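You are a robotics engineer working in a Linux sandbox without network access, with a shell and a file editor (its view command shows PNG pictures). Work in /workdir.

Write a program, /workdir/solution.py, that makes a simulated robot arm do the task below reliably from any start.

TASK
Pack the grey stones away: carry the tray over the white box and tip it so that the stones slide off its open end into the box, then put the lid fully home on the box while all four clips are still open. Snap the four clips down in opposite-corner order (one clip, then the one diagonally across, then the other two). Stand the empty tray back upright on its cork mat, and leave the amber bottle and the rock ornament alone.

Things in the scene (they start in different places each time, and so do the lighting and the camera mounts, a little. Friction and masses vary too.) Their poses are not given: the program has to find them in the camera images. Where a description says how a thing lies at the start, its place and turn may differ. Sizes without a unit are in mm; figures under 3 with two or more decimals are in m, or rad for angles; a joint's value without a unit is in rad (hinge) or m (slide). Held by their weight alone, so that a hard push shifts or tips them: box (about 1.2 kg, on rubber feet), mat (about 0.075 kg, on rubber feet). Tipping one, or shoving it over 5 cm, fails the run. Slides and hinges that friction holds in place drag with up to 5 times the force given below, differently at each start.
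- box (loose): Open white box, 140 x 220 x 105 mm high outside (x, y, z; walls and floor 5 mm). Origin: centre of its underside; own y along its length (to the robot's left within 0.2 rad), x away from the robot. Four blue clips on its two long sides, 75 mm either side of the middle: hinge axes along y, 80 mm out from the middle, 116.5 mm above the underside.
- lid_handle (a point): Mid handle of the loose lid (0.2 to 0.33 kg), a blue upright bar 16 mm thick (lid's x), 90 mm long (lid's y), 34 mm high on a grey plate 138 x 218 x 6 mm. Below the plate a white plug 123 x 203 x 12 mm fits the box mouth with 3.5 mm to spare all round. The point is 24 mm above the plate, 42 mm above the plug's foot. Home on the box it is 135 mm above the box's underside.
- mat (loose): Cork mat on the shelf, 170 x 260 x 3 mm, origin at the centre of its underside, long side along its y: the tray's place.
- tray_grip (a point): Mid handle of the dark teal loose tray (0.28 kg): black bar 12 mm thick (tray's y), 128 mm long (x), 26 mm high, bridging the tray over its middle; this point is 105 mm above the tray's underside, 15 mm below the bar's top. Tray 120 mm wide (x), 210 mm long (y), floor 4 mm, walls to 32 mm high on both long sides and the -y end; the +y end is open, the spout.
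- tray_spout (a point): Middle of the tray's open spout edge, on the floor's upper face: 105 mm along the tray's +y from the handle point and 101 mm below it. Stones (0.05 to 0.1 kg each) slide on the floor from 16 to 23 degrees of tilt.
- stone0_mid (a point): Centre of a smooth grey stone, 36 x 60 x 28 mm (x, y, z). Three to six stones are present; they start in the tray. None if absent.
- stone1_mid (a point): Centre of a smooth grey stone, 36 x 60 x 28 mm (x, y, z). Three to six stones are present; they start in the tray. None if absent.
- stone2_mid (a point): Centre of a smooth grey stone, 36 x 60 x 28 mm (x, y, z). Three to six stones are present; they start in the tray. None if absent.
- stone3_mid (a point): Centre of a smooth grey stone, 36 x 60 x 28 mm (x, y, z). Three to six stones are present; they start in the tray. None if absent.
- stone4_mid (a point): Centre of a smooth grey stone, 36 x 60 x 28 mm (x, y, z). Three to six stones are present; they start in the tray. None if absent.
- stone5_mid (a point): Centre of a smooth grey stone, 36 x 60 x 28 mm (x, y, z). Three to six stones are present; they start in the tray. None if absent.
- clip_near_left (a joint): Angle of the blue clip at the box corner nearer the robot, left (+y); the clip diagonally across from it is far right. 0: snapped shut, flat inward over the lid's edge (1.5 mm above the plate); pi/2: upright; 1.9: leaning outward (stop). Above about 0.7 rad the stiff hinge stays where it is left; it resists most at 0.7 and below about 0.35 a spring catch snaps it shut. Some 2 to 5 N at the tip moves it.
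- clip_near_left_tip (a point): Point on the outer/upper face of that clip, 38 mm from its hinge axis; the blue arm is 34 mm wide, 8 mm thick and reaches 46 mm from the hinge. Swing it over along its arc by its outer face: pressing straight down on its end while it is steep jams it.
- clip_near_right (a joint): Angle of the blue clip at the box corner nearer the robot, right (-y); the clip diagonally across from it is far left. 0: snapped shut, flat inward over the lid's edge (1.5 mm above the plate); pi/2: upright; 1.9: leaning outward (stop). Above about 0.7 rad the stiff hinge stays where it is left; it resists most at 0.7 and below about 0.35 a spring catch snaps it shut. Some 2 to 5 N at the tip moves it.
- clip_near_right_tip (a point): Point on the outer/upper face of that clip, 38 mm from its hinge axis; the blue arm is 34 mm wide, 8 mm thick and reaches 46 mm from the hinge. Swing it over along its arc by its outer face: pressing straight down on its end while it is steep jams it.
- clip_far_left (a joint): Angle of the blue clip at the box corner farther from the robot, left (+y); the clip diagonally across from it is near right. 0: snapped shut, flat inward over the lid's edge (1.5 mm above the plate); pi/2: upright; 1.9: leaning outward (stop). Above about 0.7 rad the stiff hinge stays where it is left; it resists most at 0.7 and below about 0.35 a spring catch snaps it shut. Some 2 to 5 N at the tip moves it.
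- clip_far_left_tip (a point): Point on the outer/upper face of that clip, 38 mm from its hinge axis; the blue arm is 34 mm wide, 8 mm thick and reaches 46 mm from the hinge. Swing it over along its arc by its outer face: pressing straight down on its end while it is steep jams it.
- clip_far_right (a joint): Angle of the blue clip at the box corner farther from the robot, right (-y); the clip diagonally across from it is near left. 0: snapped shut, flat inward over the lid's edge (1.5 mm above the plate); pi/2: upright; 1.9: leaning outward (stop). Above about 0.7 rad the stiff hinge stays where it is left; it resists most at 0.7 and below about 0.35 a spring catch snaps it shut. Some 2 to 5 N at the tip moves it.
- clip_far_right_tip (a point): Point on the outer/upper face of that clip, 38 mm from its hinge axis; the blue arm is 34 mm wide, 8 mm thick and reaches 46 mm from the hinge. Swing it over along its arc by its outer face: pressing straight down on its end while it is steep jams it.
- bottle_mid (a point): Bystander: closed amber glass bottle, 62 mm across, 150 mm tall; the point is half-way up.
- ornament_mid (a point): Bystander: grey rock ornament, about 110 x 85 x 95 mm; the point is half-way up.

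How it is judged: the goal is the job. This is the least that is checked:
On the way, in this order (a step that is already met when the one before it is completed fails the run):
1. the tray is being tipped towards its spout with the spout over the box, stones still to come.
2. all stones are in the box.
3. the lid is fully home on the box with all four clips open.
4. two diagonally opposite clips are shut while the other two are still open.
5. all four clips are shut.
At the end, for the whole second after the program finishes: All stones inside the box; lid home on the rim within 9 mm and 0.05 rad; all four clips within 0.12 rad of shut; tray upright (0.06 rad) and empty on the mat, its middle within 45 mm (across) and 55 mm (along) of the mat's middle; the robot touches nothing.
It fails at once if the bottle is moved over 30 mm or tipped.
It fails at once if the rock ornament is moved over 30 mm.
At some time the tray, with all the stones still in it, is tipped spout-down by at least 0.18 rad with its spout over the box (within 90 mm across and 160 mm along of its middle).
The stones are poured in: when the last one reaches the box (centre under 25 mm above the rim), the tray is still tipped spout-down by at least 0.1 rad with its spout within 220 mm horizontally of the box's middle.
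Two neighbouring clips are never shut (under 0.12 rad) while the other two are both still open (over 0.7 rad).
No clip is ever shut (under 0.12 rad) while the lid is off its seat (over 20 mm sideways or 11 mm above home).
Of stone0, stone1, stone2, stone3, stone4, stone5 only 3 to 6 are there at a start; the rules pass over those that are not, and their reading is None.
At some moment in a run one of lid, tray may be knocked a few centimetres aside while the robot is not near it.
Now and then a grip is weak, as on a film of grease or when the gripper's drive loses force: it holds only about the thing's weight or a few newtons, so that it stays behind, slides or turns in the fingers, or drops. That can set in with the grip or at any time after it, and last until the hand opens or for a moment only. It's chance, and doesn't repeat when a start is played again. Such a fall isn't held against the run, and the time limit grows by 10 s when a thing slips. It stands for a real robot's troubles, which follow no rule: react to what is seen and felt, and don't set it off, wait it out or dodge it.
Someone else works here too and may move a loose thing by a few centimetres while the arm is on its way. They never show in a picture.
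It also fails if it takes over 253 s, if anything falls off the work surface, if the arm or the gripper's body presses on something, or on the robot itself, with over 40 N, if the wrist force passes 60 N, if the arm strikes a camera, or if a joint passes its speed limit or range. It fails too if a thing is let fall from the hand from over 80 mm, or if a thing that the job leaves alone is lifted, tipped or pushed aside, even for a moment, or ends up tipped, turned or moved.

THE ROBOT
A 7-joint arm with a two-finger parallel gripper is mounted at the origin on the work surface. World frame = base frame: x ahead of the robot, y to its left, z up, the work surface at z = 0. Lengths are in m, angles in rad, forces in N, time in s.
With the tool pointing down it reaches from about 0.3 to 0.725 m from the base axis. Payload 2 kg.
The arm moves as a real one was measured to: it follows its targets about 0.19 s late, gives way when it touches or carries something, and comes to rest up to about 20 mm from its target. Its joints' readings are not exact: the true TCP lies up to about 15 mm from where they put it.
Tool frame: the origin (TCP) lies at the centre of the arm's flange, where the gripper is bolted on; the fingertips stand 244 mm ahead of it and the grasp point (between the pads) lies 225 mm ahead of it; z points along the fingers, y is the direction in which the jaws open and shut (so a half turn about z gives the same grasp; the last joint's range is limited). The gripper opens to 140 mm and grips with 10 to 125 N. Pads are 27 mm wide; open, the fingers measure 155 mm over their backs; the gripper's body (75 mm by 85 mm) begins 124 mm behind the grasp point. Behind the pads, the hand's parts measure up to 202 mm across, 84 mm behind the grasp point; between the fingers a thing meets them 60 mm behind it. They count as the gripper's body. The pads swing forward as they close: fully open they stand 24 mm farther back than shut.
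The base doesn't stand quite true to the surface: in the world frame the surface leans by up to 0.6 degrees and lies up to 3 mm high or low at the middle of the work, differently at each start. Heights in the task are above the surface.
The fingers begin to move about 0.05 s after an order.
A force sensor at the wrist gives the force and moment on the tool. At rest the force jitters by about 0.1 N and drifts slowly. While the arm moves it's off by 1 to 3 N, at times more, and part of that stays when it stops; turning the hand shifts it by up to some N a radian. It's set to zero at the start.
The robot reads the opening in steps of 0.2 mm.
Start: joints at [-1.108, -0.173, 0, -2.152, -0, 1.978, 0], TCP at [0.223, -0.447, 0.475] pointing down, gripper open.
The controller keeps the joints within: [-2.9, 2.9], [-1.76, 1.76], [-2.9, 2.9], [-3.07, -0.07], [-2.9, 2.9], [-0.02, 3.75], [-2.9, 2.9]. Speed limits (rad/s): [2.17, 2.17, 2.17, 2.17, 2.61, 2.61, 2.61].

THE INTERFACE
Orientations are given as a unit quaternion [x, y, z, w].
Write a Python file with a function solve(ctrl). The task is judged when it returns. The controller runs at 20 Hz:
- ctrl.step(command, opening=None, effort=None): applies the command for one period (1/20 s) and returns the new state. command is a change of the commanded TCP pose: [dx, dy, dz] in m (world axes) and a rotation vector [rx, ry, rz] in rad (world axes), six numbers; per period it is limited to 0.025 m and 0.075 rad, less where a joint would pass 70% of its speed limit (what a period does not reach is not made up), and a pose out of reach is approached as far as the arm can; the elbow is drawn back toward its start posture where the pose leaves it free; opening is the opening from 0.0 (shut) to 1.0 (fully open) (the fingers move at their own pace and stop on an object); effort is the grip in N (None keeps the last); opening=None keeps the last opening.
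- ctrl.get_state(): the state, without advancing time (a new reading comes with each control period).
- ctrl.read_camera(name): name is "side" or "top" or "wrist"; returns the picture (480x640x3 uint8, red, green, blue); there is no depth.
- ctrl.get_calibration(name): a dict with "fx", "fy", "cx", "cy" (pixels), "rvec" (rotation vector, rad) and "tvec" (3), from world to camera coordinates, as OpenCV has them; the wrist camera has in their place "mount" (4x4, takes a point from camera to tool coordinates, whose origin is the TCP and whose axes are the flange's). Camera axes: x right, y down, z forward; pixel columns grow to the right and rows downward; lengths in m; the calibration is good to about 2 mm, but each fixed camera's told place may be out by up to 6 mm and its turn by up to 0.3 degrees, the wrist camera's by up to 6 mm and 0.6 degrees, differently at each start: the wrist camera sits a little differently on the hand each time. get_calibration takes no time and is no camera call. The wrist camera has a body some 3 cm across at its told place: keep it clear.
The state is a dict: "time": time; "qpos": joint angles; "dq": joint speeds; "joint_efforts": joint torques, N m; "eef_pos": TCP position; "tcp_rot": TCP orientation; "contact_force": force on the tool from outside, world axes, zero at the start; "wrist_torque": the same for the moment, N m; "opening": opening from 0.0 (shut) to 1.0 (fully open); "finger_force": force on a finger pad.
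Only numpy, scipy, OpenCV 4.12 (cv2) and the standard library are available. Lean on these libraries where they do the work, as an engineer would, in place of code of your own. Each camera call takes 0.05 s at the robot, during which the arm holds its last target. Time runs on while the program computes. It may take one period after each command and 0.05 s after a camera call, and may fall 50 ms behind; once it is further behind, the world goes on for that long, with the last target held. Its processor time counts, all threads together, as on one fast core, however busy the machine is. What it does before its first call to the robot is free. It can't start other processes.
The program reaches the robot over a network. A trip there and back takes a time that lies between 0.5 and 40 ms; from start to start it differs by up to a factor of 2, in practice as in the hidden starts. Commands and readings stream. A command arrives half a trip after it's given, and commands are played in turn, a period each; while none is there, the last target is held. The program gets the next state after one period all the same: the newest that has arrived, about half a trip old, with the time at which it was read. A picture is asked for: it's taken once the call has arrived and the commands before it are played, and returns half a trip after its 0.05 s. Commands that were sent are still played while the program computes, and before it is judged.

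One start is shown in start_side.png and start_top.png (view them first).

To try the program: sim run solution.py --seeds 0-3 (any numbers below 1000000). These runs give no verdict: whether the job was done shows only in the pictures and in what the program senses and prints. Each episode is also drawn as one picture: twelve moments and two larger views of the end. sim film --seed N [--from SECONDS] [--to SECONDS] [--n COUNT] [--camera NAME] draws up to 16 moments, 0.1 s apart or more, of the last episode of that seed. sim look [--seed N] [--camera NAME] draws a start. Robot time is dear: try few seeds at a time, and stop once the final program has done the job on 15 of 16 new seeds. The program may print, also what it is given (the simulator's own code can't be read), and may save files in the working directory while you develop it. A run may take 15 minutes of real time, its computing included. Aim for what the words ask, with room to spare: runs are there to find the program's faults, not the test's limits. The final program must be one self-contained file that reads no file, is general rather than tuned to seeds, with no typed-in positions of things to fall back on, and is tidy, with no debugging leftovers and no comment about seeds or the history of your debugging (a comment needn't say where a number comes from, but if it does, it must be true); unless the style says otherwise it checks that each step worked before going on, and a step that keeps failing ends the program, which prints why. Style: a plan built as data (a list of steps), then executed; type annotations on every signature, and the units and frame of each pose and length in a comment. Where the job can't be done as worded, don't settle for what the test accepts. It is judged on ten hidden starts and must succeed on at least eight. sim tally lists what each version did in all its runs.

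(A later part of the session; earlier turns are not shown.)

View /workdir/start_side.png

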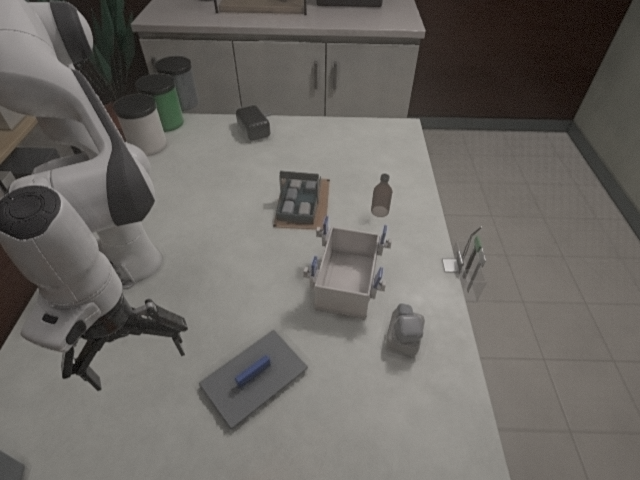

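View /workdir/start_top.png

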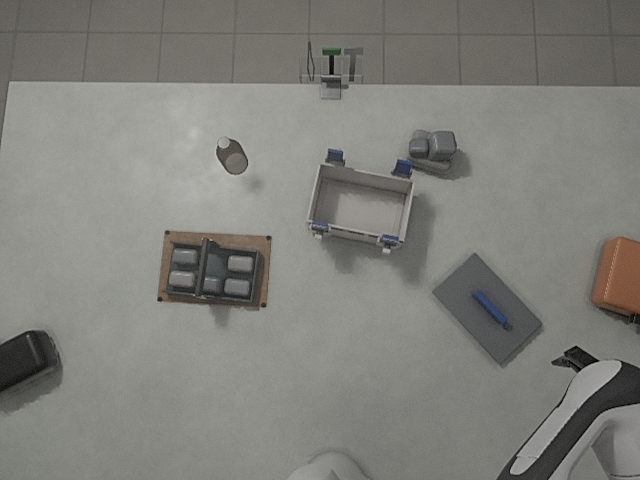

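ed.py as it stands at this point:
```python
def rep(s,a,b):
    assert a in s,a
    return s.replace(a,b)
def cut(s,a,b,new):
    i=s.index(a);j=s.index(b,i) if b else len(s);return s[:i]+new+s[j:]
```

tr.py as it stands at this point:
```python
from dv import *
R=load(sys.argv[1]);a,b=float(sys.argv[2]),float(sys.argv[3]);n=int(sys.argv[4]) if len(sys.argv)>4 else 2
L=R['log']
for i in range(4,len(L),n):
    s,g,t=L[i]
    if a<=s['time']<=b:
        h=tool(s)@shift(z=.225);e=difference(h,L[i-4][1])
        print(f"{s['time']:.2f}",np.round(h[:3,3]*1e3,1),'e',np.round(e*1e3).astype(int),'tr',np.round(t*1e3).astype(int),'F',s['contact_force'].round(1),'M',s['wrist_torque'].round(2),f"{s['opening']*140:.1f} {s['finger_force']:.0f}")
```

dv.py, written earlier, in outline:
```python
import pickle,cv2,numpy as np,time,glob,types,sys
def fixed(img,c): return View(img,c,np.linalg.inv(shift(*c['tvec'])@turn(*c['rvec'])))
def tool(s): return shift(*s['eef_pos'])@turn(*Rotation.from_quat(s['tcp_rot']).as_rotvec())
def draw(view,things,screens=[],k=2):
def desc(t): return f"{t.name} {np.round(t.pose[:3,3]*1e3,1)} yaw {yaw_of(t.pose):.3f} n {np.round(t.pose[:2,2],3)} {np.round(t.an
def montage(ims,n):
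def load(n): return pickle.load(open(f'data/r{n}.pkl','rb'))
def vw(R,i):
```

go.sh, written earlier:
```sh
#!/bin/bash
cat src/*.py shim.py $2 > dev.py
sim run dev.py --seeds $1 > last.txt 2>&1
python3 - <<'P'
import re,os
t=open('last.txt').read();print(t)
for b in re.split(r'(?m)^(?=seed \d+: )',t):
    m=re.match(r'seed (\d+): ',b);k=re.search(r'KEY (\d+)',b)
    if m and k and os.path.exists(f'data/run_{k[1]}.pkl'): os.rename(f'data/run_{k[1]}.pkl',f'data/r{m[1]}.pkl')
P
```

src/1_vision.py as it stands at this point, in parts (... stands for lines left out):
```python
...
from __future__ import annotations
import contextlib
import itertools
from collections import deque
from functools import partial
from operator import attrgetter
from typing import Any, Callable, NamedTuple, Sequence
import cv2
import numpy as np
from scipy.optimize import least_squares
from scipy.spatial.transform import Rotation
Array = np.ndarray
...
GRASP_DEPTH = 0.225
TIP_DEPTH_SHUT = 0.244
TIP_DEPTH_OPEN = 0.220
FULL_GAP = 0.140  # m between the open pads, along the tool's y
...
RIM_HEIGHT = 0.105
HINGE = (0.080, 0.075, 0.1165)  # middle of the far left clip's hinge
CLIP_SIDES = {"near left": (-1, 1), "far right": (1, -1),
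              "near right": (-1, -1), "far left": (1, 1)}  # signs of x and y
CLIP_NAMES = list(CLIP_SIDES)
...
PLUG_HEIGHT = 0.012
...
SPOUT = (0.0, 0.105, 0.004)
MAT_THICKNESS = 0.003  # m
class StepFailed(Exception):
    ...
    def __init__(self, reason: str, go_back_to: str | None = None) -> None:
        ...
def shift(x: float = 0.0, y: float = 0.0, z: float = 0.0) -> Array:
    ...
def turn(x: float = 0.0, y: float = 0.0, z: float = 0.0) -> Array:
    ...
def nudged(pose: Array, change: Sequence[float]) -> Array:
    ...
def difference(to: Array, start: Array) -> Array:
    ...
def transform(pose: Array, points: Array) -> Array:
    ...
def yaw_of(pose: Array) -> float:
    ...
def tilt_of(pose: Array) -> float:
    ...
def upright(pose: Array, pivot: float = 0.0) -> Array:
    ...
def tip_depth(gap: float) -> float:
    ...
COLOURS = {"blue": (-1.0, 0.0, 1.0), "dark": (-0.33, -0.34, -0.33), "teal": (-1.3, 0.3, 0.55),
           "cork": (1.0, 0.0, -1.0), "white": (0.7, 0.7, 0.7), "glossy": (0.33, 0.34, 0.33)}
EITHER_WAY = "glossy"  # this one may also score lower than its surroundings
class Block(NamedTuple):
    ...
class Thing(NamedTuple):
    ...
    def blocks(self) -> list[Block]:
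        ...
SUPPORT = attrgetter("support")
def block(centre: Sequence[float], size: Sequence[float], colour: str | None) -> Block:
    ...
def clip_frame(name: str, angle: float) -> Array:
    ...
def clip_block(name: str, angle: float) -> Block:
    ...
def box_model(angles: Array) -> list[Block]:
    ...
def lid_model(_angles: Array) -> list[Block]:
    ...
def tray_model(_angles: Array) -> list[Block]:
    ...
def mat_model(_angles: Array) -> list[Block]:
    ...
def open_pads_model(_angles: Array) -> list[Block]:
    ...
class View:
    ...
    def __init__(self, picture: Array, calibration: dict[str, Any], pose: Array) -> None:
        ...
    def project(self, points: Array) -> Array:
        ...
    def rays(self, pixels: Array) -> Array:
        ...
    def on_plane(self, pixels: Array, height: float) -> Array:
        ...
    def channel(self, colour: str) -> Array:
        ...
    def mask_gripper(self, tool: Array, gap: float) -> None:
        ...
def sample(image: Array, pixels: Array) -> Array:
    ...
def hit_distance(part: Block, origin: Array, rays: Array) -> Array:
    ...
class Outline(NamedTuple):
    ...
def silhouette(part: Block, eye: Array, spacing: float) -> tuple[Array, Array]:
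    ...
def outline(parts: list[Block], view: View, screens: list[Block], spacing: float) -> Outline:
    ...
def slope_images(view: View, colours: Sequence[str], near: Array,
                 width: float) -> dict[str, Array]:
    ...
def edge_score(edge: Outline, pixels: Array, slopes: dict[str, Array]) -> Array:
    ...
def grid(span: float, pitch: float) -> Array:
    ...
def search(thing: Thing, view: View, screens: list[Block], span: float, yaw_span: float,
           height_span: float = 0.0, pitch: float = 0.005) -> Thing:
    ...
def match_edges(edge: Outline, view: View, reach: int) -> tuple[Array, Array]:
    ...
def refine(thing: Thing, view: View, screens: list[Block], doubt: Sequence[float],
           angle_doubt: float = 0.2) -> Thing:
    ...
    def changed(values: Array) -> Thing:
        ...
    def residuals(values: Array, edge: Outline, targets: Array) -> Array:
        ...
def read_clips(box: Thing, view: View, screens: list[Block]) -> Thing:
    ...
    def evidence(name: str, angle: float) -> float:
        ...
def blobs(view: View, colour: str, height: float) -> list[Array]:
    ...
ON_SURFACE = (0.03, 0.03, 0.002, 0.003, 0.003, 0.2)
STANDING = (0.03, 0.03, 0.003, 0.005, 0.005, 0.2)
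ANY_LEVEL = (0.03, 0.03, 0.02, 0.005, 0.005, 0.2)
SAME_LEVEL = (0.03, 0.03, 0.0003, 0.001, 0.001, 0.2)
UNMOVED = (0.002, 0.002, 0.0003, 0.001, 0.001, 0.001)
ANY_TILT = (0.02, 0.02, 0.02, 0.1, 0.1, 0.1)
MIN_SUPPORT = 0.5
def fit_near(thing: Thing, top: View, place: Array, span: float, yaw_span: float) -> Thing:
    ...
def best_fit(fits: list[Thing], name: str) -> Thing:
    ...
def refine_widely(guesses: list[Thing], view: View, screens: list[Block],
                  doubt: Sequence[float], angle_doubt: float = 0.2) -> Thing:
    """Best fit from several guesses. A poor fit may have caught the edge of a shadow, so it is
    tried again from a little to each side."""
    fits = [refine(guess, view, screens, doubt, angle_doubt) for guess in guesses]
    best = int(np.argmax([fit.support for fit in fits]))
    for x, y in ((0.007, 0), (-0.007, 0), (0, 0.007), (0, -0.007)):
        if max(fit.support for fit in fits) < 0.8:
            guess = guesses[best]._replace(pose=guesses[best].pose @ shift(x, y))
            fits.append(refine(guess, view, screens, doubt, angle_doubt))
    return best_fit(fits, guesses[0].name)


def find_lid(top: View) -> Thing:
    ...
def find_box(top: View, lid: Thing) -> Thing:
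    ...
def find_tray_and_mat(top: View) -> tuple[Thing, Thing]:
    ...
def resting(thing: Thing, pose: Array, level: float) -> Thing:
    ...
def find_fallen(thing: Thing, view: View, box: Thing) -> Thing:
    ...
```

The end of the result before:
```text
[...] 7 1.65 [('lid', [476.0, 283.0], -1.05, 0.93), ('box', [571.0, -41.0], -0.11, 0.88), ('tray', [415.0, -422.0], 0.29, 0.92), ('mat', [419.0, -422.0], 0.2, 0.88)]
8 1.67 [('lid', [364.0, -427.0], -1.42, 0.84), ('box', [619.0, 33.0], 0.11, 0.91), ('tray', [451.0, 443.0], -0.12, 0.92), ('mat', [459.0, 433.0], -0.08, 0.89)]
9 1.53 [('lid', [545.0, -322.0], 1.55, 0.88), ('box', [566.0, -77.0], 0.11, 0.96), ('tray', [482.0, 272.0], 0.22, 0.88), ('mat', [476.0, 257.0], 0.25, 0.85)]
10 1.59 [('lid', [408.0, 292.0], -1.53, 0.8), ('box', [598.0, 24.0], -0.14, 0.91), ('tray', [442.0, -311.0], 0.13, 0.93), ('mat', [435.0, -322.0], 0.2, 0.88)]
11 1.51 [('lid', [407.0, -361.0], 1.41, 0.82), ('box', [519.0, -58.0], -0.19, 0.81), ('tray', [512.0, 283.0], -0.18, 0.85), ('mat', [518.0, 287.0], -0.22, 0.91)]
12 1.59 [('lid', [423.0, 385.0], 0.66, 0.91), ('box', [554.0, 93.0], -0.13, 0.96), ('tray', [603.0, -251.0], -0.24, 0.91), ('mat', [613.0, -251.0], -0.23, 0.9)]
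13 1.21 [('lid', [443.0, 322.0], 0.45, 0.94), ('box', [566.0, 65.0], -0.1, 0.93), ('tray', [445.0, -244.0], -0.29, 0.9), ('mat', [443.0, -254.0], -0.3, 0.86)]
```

```bash
cd /workdir; python3 - <<'E'
from ed import *
s=open('src/1_vision.py').read()
s=rep(s,"    for x, y in ((0.007, 0), (-0.007, 0), (0, 0.007), (0, -0.007)):\n","    asides = np.diag(np.minimum(2 * np.array(doubt[:3]), 0.007))  # m, the thing's axes\n    for aside in (*asides, *-asides):\n")
s=rep(s,"@ shift(x, y))","@ shift(*aside))")
open('src/1_vision.py','w').write(s)
E
./go.sh 7-10;  sim tally | tail -2
```

```text
seed 7: ran (130.58 s, 7.84 s of it while the program computed)
  peaks (forces smoothed over 0.04 s; joint_speed as a share of its limit): {'wrist_N': 13.95, 'joint_speed': 0.55}; upsets: ['lid knocked at 28.1 s']
  printed:
      0.0 s  done: find the things
      6.7 s  done: calibrate the wrist camera
      8.1 s  done: measure the open box
     31.1 s  done: pour the stones
     40.9 s  done: stand the tray on its mat
     54.4 s  done: level the stones
    DBG aim [0.8 0.9] 0.97
    DBG aim [-0.2  0.2] 0.94
    DBG seated 0 [ 1.3  0.2 -0.8]
     76.0 s  done: put the lid on
    DBG lid offset [ 1.2 -0.2  0.5] [ 0.005 -0.008] [1.63 1.76 1.61 1.49]
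     77.4 s  done: see that the lid is home
    DBG lid offset [ 1.2  0.  -0.4] [-0.002  0.001] [0.05 1.76 1.61 1.48]
     85.7 s  done: shut the near left clip
    DBG lid offset [ 1.7 -0.2 -0.5] [-0.009  0.008] [0.06 0.12 1.61 1.49]
     96.3 s  done: shut the far right clip
    DBG lid offset [ 1.3 -0.1 -0.4] [0.003 0.007] [0.05 0.15 0.04 1.49]
    105.6 s  done: shut the near right clip
    113.4 s  failed: shut the far left clip: the hand ran into something
    DBG lid offset [ 1.2 -0.5 -0.6] [0.002 0.007] [0.01 0.09 0.05 0.08]
    124.9 s  done: shut the far left clip
    129.0 s  done: see that the tray is still on its mat
    The job is done.
    KEY 314645
seed 8: ran (143.19 s, 8.79 s of it while the program computed)
  peaks (forces smoothed over 0.04 s; joint_speed as a share of its limit): {'wrist_N': 8.85, 'joint_speed': 0.54}; upsets: ['tray knocked at 42.1 s']
  printed:
      0.0 s  done: find the things
      7.1 s  done: calibrate the wrist camera
      8.8 s  done: measure the open box
     33.5 s  done: pour the stones
     62.0 s  done: stand the tray on its mat
     75.8 s  done: level the stones
    DBG aim [0.6 0.8] 0.65
    DBG aim [0.1 0.1] 0.81
    DBG seated 0 [-0.  -0.8 -1.6]
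     98.8 s  done: put the lid on
    DBG lid offset [-0.9 -2.  -2.1] [0.002 0.01 ] [1.71 1.49 1.56 1.7 ]
    100.5 s  done: see that the lid is home
    DBG lid offset [-1.  -2.4 -2.2] [0.004 0.013] [0.   1.5  1.56 1.69]
    108.8 s  done: shut the near left clip
    DBG lid offset [-1.2 -2.3 -2. ] [0.004 0.005] [0.01 0.13 1.56 1.69]
    118.7 s  done: shut the far right clip
    DBG lid offset [-1.3 -2.5 -2.1] [0.005 0.004] [-0.01  0.11  0.07  1.69]
    127.8 s  done: shut the near right clip
    DBG lid offset [-1.  -2.2 -2.5] [0.005 0.003] [-0.01  0.12  0.06  0.03]
    137.4 s  done: shut the far left clip
    141.6 s  done: see that the tray is still on its mat
    The job is done.
    KEY 158517
seed 9: ran (144.79 s, 9.86 s of it while the program computed)
  peaks (forces smoothed over 0.04 s; joint_speed as a share of its limit): {'wrist_N': 13.14, 'joint_speed': 0.53}; upsets: ['tray knocked at 40.9 s', 'box was moved 22 mm at 64.0 s']
  printed:
      0.0 s  done: find the things
      6.6 s  done: calibrate the wrist camera
      8.2 s  done: measure the open box
     32.2 s  done: pour the stones
     58.6 s  done: stand the tray on its mat
     72.0 s  done: level the stones
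    DBG aim [0. 0.] 0.0
             the box is no longer under the lid
    DBG aim [-0.6  2.4] 0.77
    DBG aim [-0.4  1.2] 0.82
    DBG seated 0 [ 2.6  0.1 -1. ]
     99.2 s  done: put the lid on
    DBG lid offset [ 3.3 -0.2 -1.7] [-0.01   0.003] [1.72 1.73 1.77 1.52]
    100.6 s  done: see that the lid is home
    DBG lid offset [ 3.6  0.3 -2.8] [-0.009  0.001] [0.05 1.73 1.78 1.53]
    110.1 s  done: shut the near left clip
    DBG lid offset [ 4.1 -0.1 -3. ] [-0.013  0.001] [0.04 0.07 1.76 1.54]
    120.4 s  done: shut the far right clip
    DBG lid offset [ 3.9  0.1 -2.9] [-0.011 -0.003] [0.08 0.05 0.07 1.54]
    128.6 s  done: shut the near right clip
    DBG lid offset [ 3.7  0.4 -3.2] [-0.01  -0.004] [0.08 0.04 0.1  0.07]
    138.4 s  done: shut the far left clip
    143.2 s  done: see that the tray is still on its mat
    The job is done.
    KEY 409247
seed 10: ran (121.87 s, 7.38 s of it while the program computed)
  peaks (forces smoothed over 0.04 s; joint_speed as a share of its limit): {'wrist_N': 11.71, 'joint_speed': 0.55}; upsets: ['lid knocked at 15.1 s']
  printed:
      0.0 s  done: find the things
      6.7 s  done: calibrate the wrist camera
      8.2 s  done: measure the open box
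     30.9 s  done: pour the stones
     40.3 s  done: stand the tray on its mat
     53.7 s  done: level the stones
    DBG aim [0.4 0.2] 0.96
    DBG aim [-0.1  0.9] 0.9
    DBG seated 0 [ 1.8  0.6 -1.4]
     78.8 s  done: put the lid on
    DBG lid offset [ 3.3  0.1 -3.4] [-0.001 -0.003] [1.78 1.64 1.78 1.77]
     80.2 s  done: see that the lid is home
    DBG lid offset [ 3.5 -0.3 -2.6] [-0.009  0.   ] [-0.01  1.63  1.78  1.76]
     88.5 s  done: shut the near left clip
    DBG lid offset [ 3.4 -0.5 -2.6] [-0.005  0.001] [-0.04  0.08  1.79  1.77]
     98.0 s  done: shut the far right clip
    DBG lid offset [ 3.4 -1.  -1.2] [-0.014  0.01 ] [-0.02  0.11  0.06  1.77]
    107.3 s  done: shut the near right clip
    DBG lid offset [ 3.7 -0.7 -1.2] [-0.018  0.01 ] [-0.02  0.09  0.05  0.05]
    116.2 s  done: shut the far left clip
    120.2 s  done: see that the tray is still on its mat
    The job is done.
    KEY 108579
seed 7 drawn, picture: /workdir/pics/film_29_7.png
seed 8 drawn, picture: /workdir/pics/film_29_8.png
seed 9 drawn, picture: /workdir/pics/film_29_9.png
seed 10 drawn, picture: /workdir/pics/film_29_10.png
4 run

version 10, dev.py: 4 runs, on seeds 7-10; peak wrist force 14 N, highest fall 45 mm, largest shift of a thing to be left alone 0 mm
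The program as it stands hasn't run.
```

```bash
cd /workdir; python3 tr.py 7 110 114.5 2;python3 tr.py 7 119 123 3; cat > ends.py <<'E'
from dv import *
ims=[]
for n in sys.argv[1:]:
    R=load(n);F={f[:2]:f for f in R['fits']}
    B=[i for (i,m),f in F.items() if m=='box' and i>2 and R['shots'][i]['state']['opening']>.9]
    O=[i for i in B if (i,'lid') not in F]
    row=[R['shots'][i]['img'][30:330,170:490,::-1] for i in (3,O[-1] if O else 2,B[-1] if B else 2)]
    im=np.hstack(row).copy();cv2.putText(im,n,(8,24),0,.7,(0,255,255),2);ims.append(im)
montage(ims,2)
E
python3 ends.py 6 7 8 9 10
```

View /workdir/m.png

```text
110.04 [638.4  17.2 191.6] e [-7 -2  0 -7 11  1] tr [-5 -2  7 -5  3 -4] F [-0.9 -0.   0.1] M [-0.11 -0.12  0.02] 70.0 0
110.14 [638.9  17.3 186.7] e [-6 -2  0 -7 10  1] tr [-4 -2  7 -4  2 -4] F [-1.8 -0.2  0.1] M [-0.11 -0.11  0.02] 70.0 0
110.24 [639.5  17.4 182.6] e [-6 -2  1 -6 10  1] tr [-3 -2  7 -3  0 -4] F [-2.2 -0.7 -0.6] M [-0.11 -0.1   0.03] 70.0 0
110.63 [641.2  17.5 180.5] e [-4 -2  1 -6  7  1] tr [-2 -1  7 -2 -1 -4] F [-2.1 -0.7 -0. ] M [-0.11 -0.1   0.02] 70.0 0
110.73 [641.5  17.5 180.6] e [-4 -2  1 -6  6  1] tr [-1 -1  7 -1 -2 -4] F [-2.1 -0.6  0.1] M [-0.11 -0.11  0.02] 70.0 0
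110.83 [641.8  17.7 180.6] e [-3 -2  1 -6  5  1] tr [-1 -1  7  0 -3 -4] F [-1.5 -0.5 -0.1] M [-0.11 -0.13  0.02] 70.0 0
110.93 [641.2  18.1 180.6] e [-3 -1  1 -6  4  2] tr [-1 -1  7  1 -4 -4] F [-1.4 -0.5  0.2] M [-0.11 -0.13  0.02] 70.0 0
111.03 [639.1  18.7 180.5] e [-1 -1  1 -6  4  3] tr [-1  0  7  2 -5 -5] F [-1.9 -0.2 -0.1] M [-0.1  -0.11  0.01] 70.0 0
111.13 [636.5  19.6 180.5] e [ 0 -1  1 -5  3  3] tr [-1  0  6  3 -5 -5] F [-1.8 -0.7 -0. ] M [-0.11 -0.09  0.02] 70.0 0
111.23 [634.4  20.2 180.9] e [ 0  0  1 -4  3  3] tr [-1  0  6  4 -5 -5] F [-1.6 -0.6  0.1] M [-0.11 -0.08  0.02] 70.0 0
111.33 [633.3  20.6 181.1] e [ 0  0  2 -2  2  2] tr [-1  0  6  4 -6 -6] F [-1.7 -0.7 -0.1] M [-0.12 -0.09  0.02] 70.0 0
111.43 [632.6  20.7 181.1] e [-1  0  2 -1  1  1] tr [-1  0  6  4 -6 -6] F [-1.6 -1.  -0.1] M [-0.13 -0.09  0.02] 70.0 0
111.53 [632.2  20.7 180.7] e [-1  0  1  0  1  0] tr [-1  0  6  4 -6 -6] F [-1.2 -0.8  0.3] M [-0.13 -0.11  0.02] 70.0 0
111.63 [632.1  20.7 180.3] e [-1  0  1  0  0  0] tr [-1  0  5  4 -6 -6] F [-1.1 -0.8  0.7] M [-0.15 -0.22  0.02] 70.0 0
111.73 [632.   20.8 180.2] e [ 0  0  1  0 -2  0] tr [-1  0  5  4 -6 -6] F [-0.8 -0.8  0.3] M [-0.18 -0.35  0.01] 70.0 0
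111.83 [631.9  20.8 180.1] e [ 1  0  1  0 -5  0] tr [-1  0  5  4 -6 -6] F [-0.1 -1.1  0.5] M [-0.21 -0.53  0.01] 70.0 1
111.93 [631.7  20.9 179.9] e [ 3  0  1  0 -9  0] tr [-2  0  5  4 -5 -6] F [ 0.5 -0.9  0.5] M [-0.25 -0.77  0.01] 70.0 1
112.03 [631.5  20.9 179.7] e [  5  -1   2   0 -14   0] tr [-2  0  5  4 -3 -6] F [ 1.  -0.8  0.7] M [-0.29 -1.07 -0.  ] 70.0 1
112.13 [631.3  21.  179.5] e [  7  -1   2   0 -20   1] tr [-3  0  4  4 -1 -6] F [ 2.4 -1.   0.9] M [-0.33 -1.43 -0.01] 70.0 2
112.23 [630.6  21.1 179.3] e [  9  -1   3   0 -24   1] tr [-5  0  4  4  2 -6] F [ 2.9 -1.3  1.6] M [-0.36 -1.51 -0.02] 70.0 2
112.33 [628.4  21.4 179.1] e [ 10  -1   5   0 -27   1] tr [-7  0  3  4  6 -6] F [ 2.4 -1.   2.6] M [-0.37 -1.5  -0.02] 70.0 2
112.43 [625.   21.8 178.7] e [ 10  -1   6   0 -26   1] tr [-8  1  2  4 10 -6] F [ 1.5 -1.3  4.2] M [-0.38 -1.41 -0.  ] 70.0 2
112.53 [620.6  22.3 177.8] e [  8  -1   8   1 -24   1] tr [-10   1   1   4  14  -6] F [ 1.6 -1.2  5.7] M [-0.37 -1.22 -0.01] 70.0 2
112.63 [615.4  23.  176. ] e [  5  -1   9   1 -19   1] tr [-11   1  -1   4  17  -6] F [ 0.1 -1.1  5.9] M [-0.33 -0.93 -0.  ] 70.0 2
112.73 [609.7  23.7 173. ] e [  2   0   8   1 -12   1] tr [-12   1  -2   4  20  -6] F [-0.5 -1.1  6. ] M [-0.28 -0.63  0.01] 70.0 2
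112.83 [605.4  24.2 169.5] e [-1  0  8  1 -7  2] tr [-12   1  -4   4  21  -6] F [-0.8 -1.2  8.3] M [-0.34 -0.67  0.  ] 70.0 4
112.93 [604.1  24.4 168.2] e [-1  0  9  1 -9  2] tr [-12   1  -5   4  22  -6] F [-0.7 -1.  10. ] M [-0.29 -0.74  0.01] 70.0 4
113.03 [602.7  24.6 166.5] e [-1  0 10  1 -9  2] tr [-12   1  -7   4  24  -6] F [-1.5 -0.9 10.4] M [-0.24 -0.36  0.01] 70.0 4
113.13 [599.3  25.  162.5] e [-4  0  8  2 -2  1] tr [-12   1  -9   4  25  -6] F [-1.5 -0.5  6.7] M [-0.16 -0.52  0.02] 70.0 3
113.23 [596.1  25.5 156.3] e [-7  1  4  2  3  2] tr [-11   1 -10   4  25  -6] F [-1.1 -0.7  3. ] M [-0.11 -0.51  0.03] 70.0 1
113.33 [594.2  25.8 148.7] e [-8  1 -2  2  9  2] tr [-10   1 -11   4  24  -7] F [-1.2 -0.8  1.5] M [-0.16 -0.54  0.03] 70.0 1
113.43 [594.4  25.9 146.2] e [-8  1 -4  2 10  2] tr [ -9   1 -11   3  24  -7] F [-7.  -0.7  8.1] M [-0.18  1.45  0.03] 70.0 4
113.53 [594.2  26.  146. ] e [-8  1 -3  2 11  1] tr [ -9   1 -11   3  24  -7] F [-5.5 -1.1 12.1] M [-0.34  0.78  0.  ] 70.0 6
113.63 [594.2  26.  146. ] e [ 0  0  0  0  0 -1] tr [ -9   1 -11   3  24  -7] F [-5.3 -1.2 11.8] M [-0.31  0.79  0.01] 70.0 6
113.73 [594.2  26.  146.1] e [ 0  0  0  0  0 -1] tr [ -9   1 -11   3  24  -7] F [-5.4 -1.1 11.7] M [-0.31  0.78  0.01] 70.0 6
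113.83 [594.2  26.  146. ] e [ 0  0  0  0  0 -1] tr [ -9   1 -11   3  24  -7] F [-5.3 -1.1 11.6] M [-0.33  0.79  0.02] 70.0 6
113.93 [594.2  26.  146. ] e [ 0  0  0  0  0 -1] tr [ -9   1 -11   3  24  -7] F [-5.1 -1.  11.7] M [-0.33  0.78  0.02] 70.0 6
114.03 [594.2  26.  146.1] e [0 0 0 0 0 0] tr [ -9   1 -11   3  24  -7] F [-5.3 -1.1 11.4] M [-0.32  0.78  0.01] 70.0 6
114.13 [594.2  26.  146. ] e [0 0 0 0 0 0] tr [ -9   1 -11   3  24  -7] F [-5.4 -1.1 11.7] M [-0.32  0.79  0.02] 70.0 6
114.23 [594.2  26.  146.1] e [0 0 0 0 0 0] tr [ -9   1 -11   3  24  -7] F [-5.3 -1.1 11.8] M [-0.3   0.79  0.01] 70.0 6
114.33 [594.2  26.  146.1] e [0 0 0 0 0 0] tr [ -9   1 -11   3  24  -7] F [-5.4 -1.  11.1] M [-0.31  0.78  0.01] 70.0 6
114.43 [593.8  26.  146.3] e [0 0 0 0 1 0] tr [ -9   1 -11   3  24  -7] F [-1.3 -0.8  6.4] M [-0.27 -0.44  0.02] 70.0 4
119.03 [638.6  19.3 183.9] e [-7  0  0  0 13  1] tr [ -4  -2   7 -12   2   3] F [-1.8 -0.7 -0.1] M [-0.13 -0.12  0.02] 70.0 0
119.42 [640.9  19.3 180.1] e [-4  0  1  0  9  1] tr [ -2  -2   7 -12  -1   3] F [-2.1 -0.6 -0.1] M [-0.12 -0.11  0.02] 70.0 0
119.58 [641.5  19.3 180.2] e [-4  0  1  0  7  1] tr [ -1  -2   7 -12  -3   3] F [-1.8 -0.5  0.2] M [-0.13 -0.11  0.02] 70.0 0
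119.72 [641.   19.6 180.2] e [-3  0  1  0  5  1] tr [ -1  -2   7 -12  -4   3] F [-1.3 -0.9  0. ] M [-0.13 -0.14  0.02] 70.0 0
119.88 [637.6  20.4 180.2] e [-1  0  1  0  4  3] tr [ -1  -2   6 -12  -5   3] F [-1.5 -0.2  0. ] M [-0.12 -0.11  0.02] 70.0 0
120.03 [634.3  21.2 180.7] e [0 1 1 0 3 4] tr [ -1  -2   6 -12  -6   2] F [-1.7 -0.3 -0.1] M [-0.11 -0.09  0.01] 70.0 0
120.17 [632.8  21.3 181.1] e [-1  1  2  0  2  5] tr [ -1  -2   6 -12  -7   1] F [-1.7 -0.4 -0.4] M [-0.13 -0.1   0.02] 70.0 0
120.33 [632.1  21.2 180.6] e [-1  1  1  0  1  5] tr [ -1  -2   6 -12  -7   0] F [-1.4 -0.4 -0.4] M [-0.12 -0.1   0.02] 70.0 0
120.47 [631.1  21.2 179.7] e [-1  0  0  0  1  5] tr [ -1  -2   5 -12  -7  -1] F [-1.7 -0.6 -0.4] M [-0.13 -0.11  0.02] 70.0 0
120.62 [629.4  21.4 178.7] e [-1  0  0  0  1  5] tr [ -1  -2   5 -12  -7  -2] F [-1.3 -0.5 -0.4] M [-0.12 -0.11  0.01] 70.0 0
120.78 [626.7  21.9 177.8] e [-1  0 -1  0  2  4] tr [ -1  -2   5 -12  -7  -3] F [-1.5 -0.7 -0.2] M [-0.14 -0.11  0.03] 70.0 0
120.92 [623.   22.7 176.4] e [-1  1 -1  0  2  1] tr [ -1  -2   5 -12  -7  -4] F [-1.7 -1.2  0.1] M [-0.12 -0.1   0.03] 70.0 0
121.08 [618.8  23.5 174.3] e [-1  1 -1 -1  1  0] tr [ -1  -2   5 -12  -7  -4] F [-1.7 -0.7  0.5] M [-0.11 -0.1   0.02] 70.0 0
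121.22 [614.4  24.1 171.3] e [-1  1 -1 -1  1  0] tr [ -1  -2   5 -12  -7  -4] F [-2.  -0.5  0.2] M [-0.12 -0.09  0.03] 70.0 0
121.38 [610.3  24.4 167.4] e [-1  1 -1 -1  1 -1] tr [ -1  -2   5 -12  -7  -4] F [-1.7 -0.7  0.2] M [-0.11 -0.09  0.02] 70.0 0
121.53 [606.8  24.7 163.2] e [-1  1 -1 -1  1 -1] tr [ -1  -2   5 -12  -7  -4] F [-1.4 -0.2  0.4] M [-0.11 -0.09  0.02] 70.0 0
121.67 [604.2  24.8 159. ] e [-1  1 -1 -1  1 -1] tr [ -1  -2   5 -12  -8  -4] F [-1.6  0.  -0.2] M [-0.11 -0.1   0.01] 70.0 0
121.83 [602.6  24.8 155.2] e [-1  0 -1 -1  1 -1] tr [ -1  -3   5 -12  -8  -4] F [-1.8 -0.1 -0.2] M [-0.12 -0.09  0.02] 70.0 0
121.97 [601.6  24.8 152.3] e [-1  0 -1 -1  1  0] tr [ -1  -3   5 -12  -8  -4] F [-1.7 -0.5 -0.2] M [-0.12 -0.1   0.02] 70.0 0
122.12 [601.   24.8 150.5] e [-2  0  0 -1  1  0] tr [  0  -3   5 -12  -8  -4] F [-1.4 -0.3 -0.3] M [-0.11 -0.1   0.02] 70.0 0
122.28 [600.8  24.8 149.6] e [-2  0  0 -1  0  0] tr [  0  -3   5 -12  -8  -4] F [-1.6 -0.5 -0.3] M [-0.11 -0.1   0.01] 70.0 0
122.42 [600.8  24.8 149.5] e [-1  0  1 -1  0  0] tr [  0  -3   5 -12  -8  -4] F [-1.4 -0.3 -0.1] M [-0.11 -0.1   0.02] 70.0 0
122.58 [600.9  24.9 149.5] e [-1  0  1 -1  0 -1] tr [  0  -3   5 -12  -8  -4] F [-1.5 -0.5 -0.1] M [-0.12 -0.1   0.02] 70.0 0
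122.72 [600.8  25.2 150. ] e [ 0  0  0  0 -1  0] tr [  0  -3   5 -12  -8  -4] F [-1.6 -0.3 -0.8] M [-0.11 -0.12  0.01] 70.0 0
122.88 [600.5  25.5 156.6] e [0 1 2 0 1 1] tr [  0  -3   6 -12  -8  -4] F [-1.9 -0.8 -0.6] M [-0.13 -0.1   0.02] 70.0 0
```

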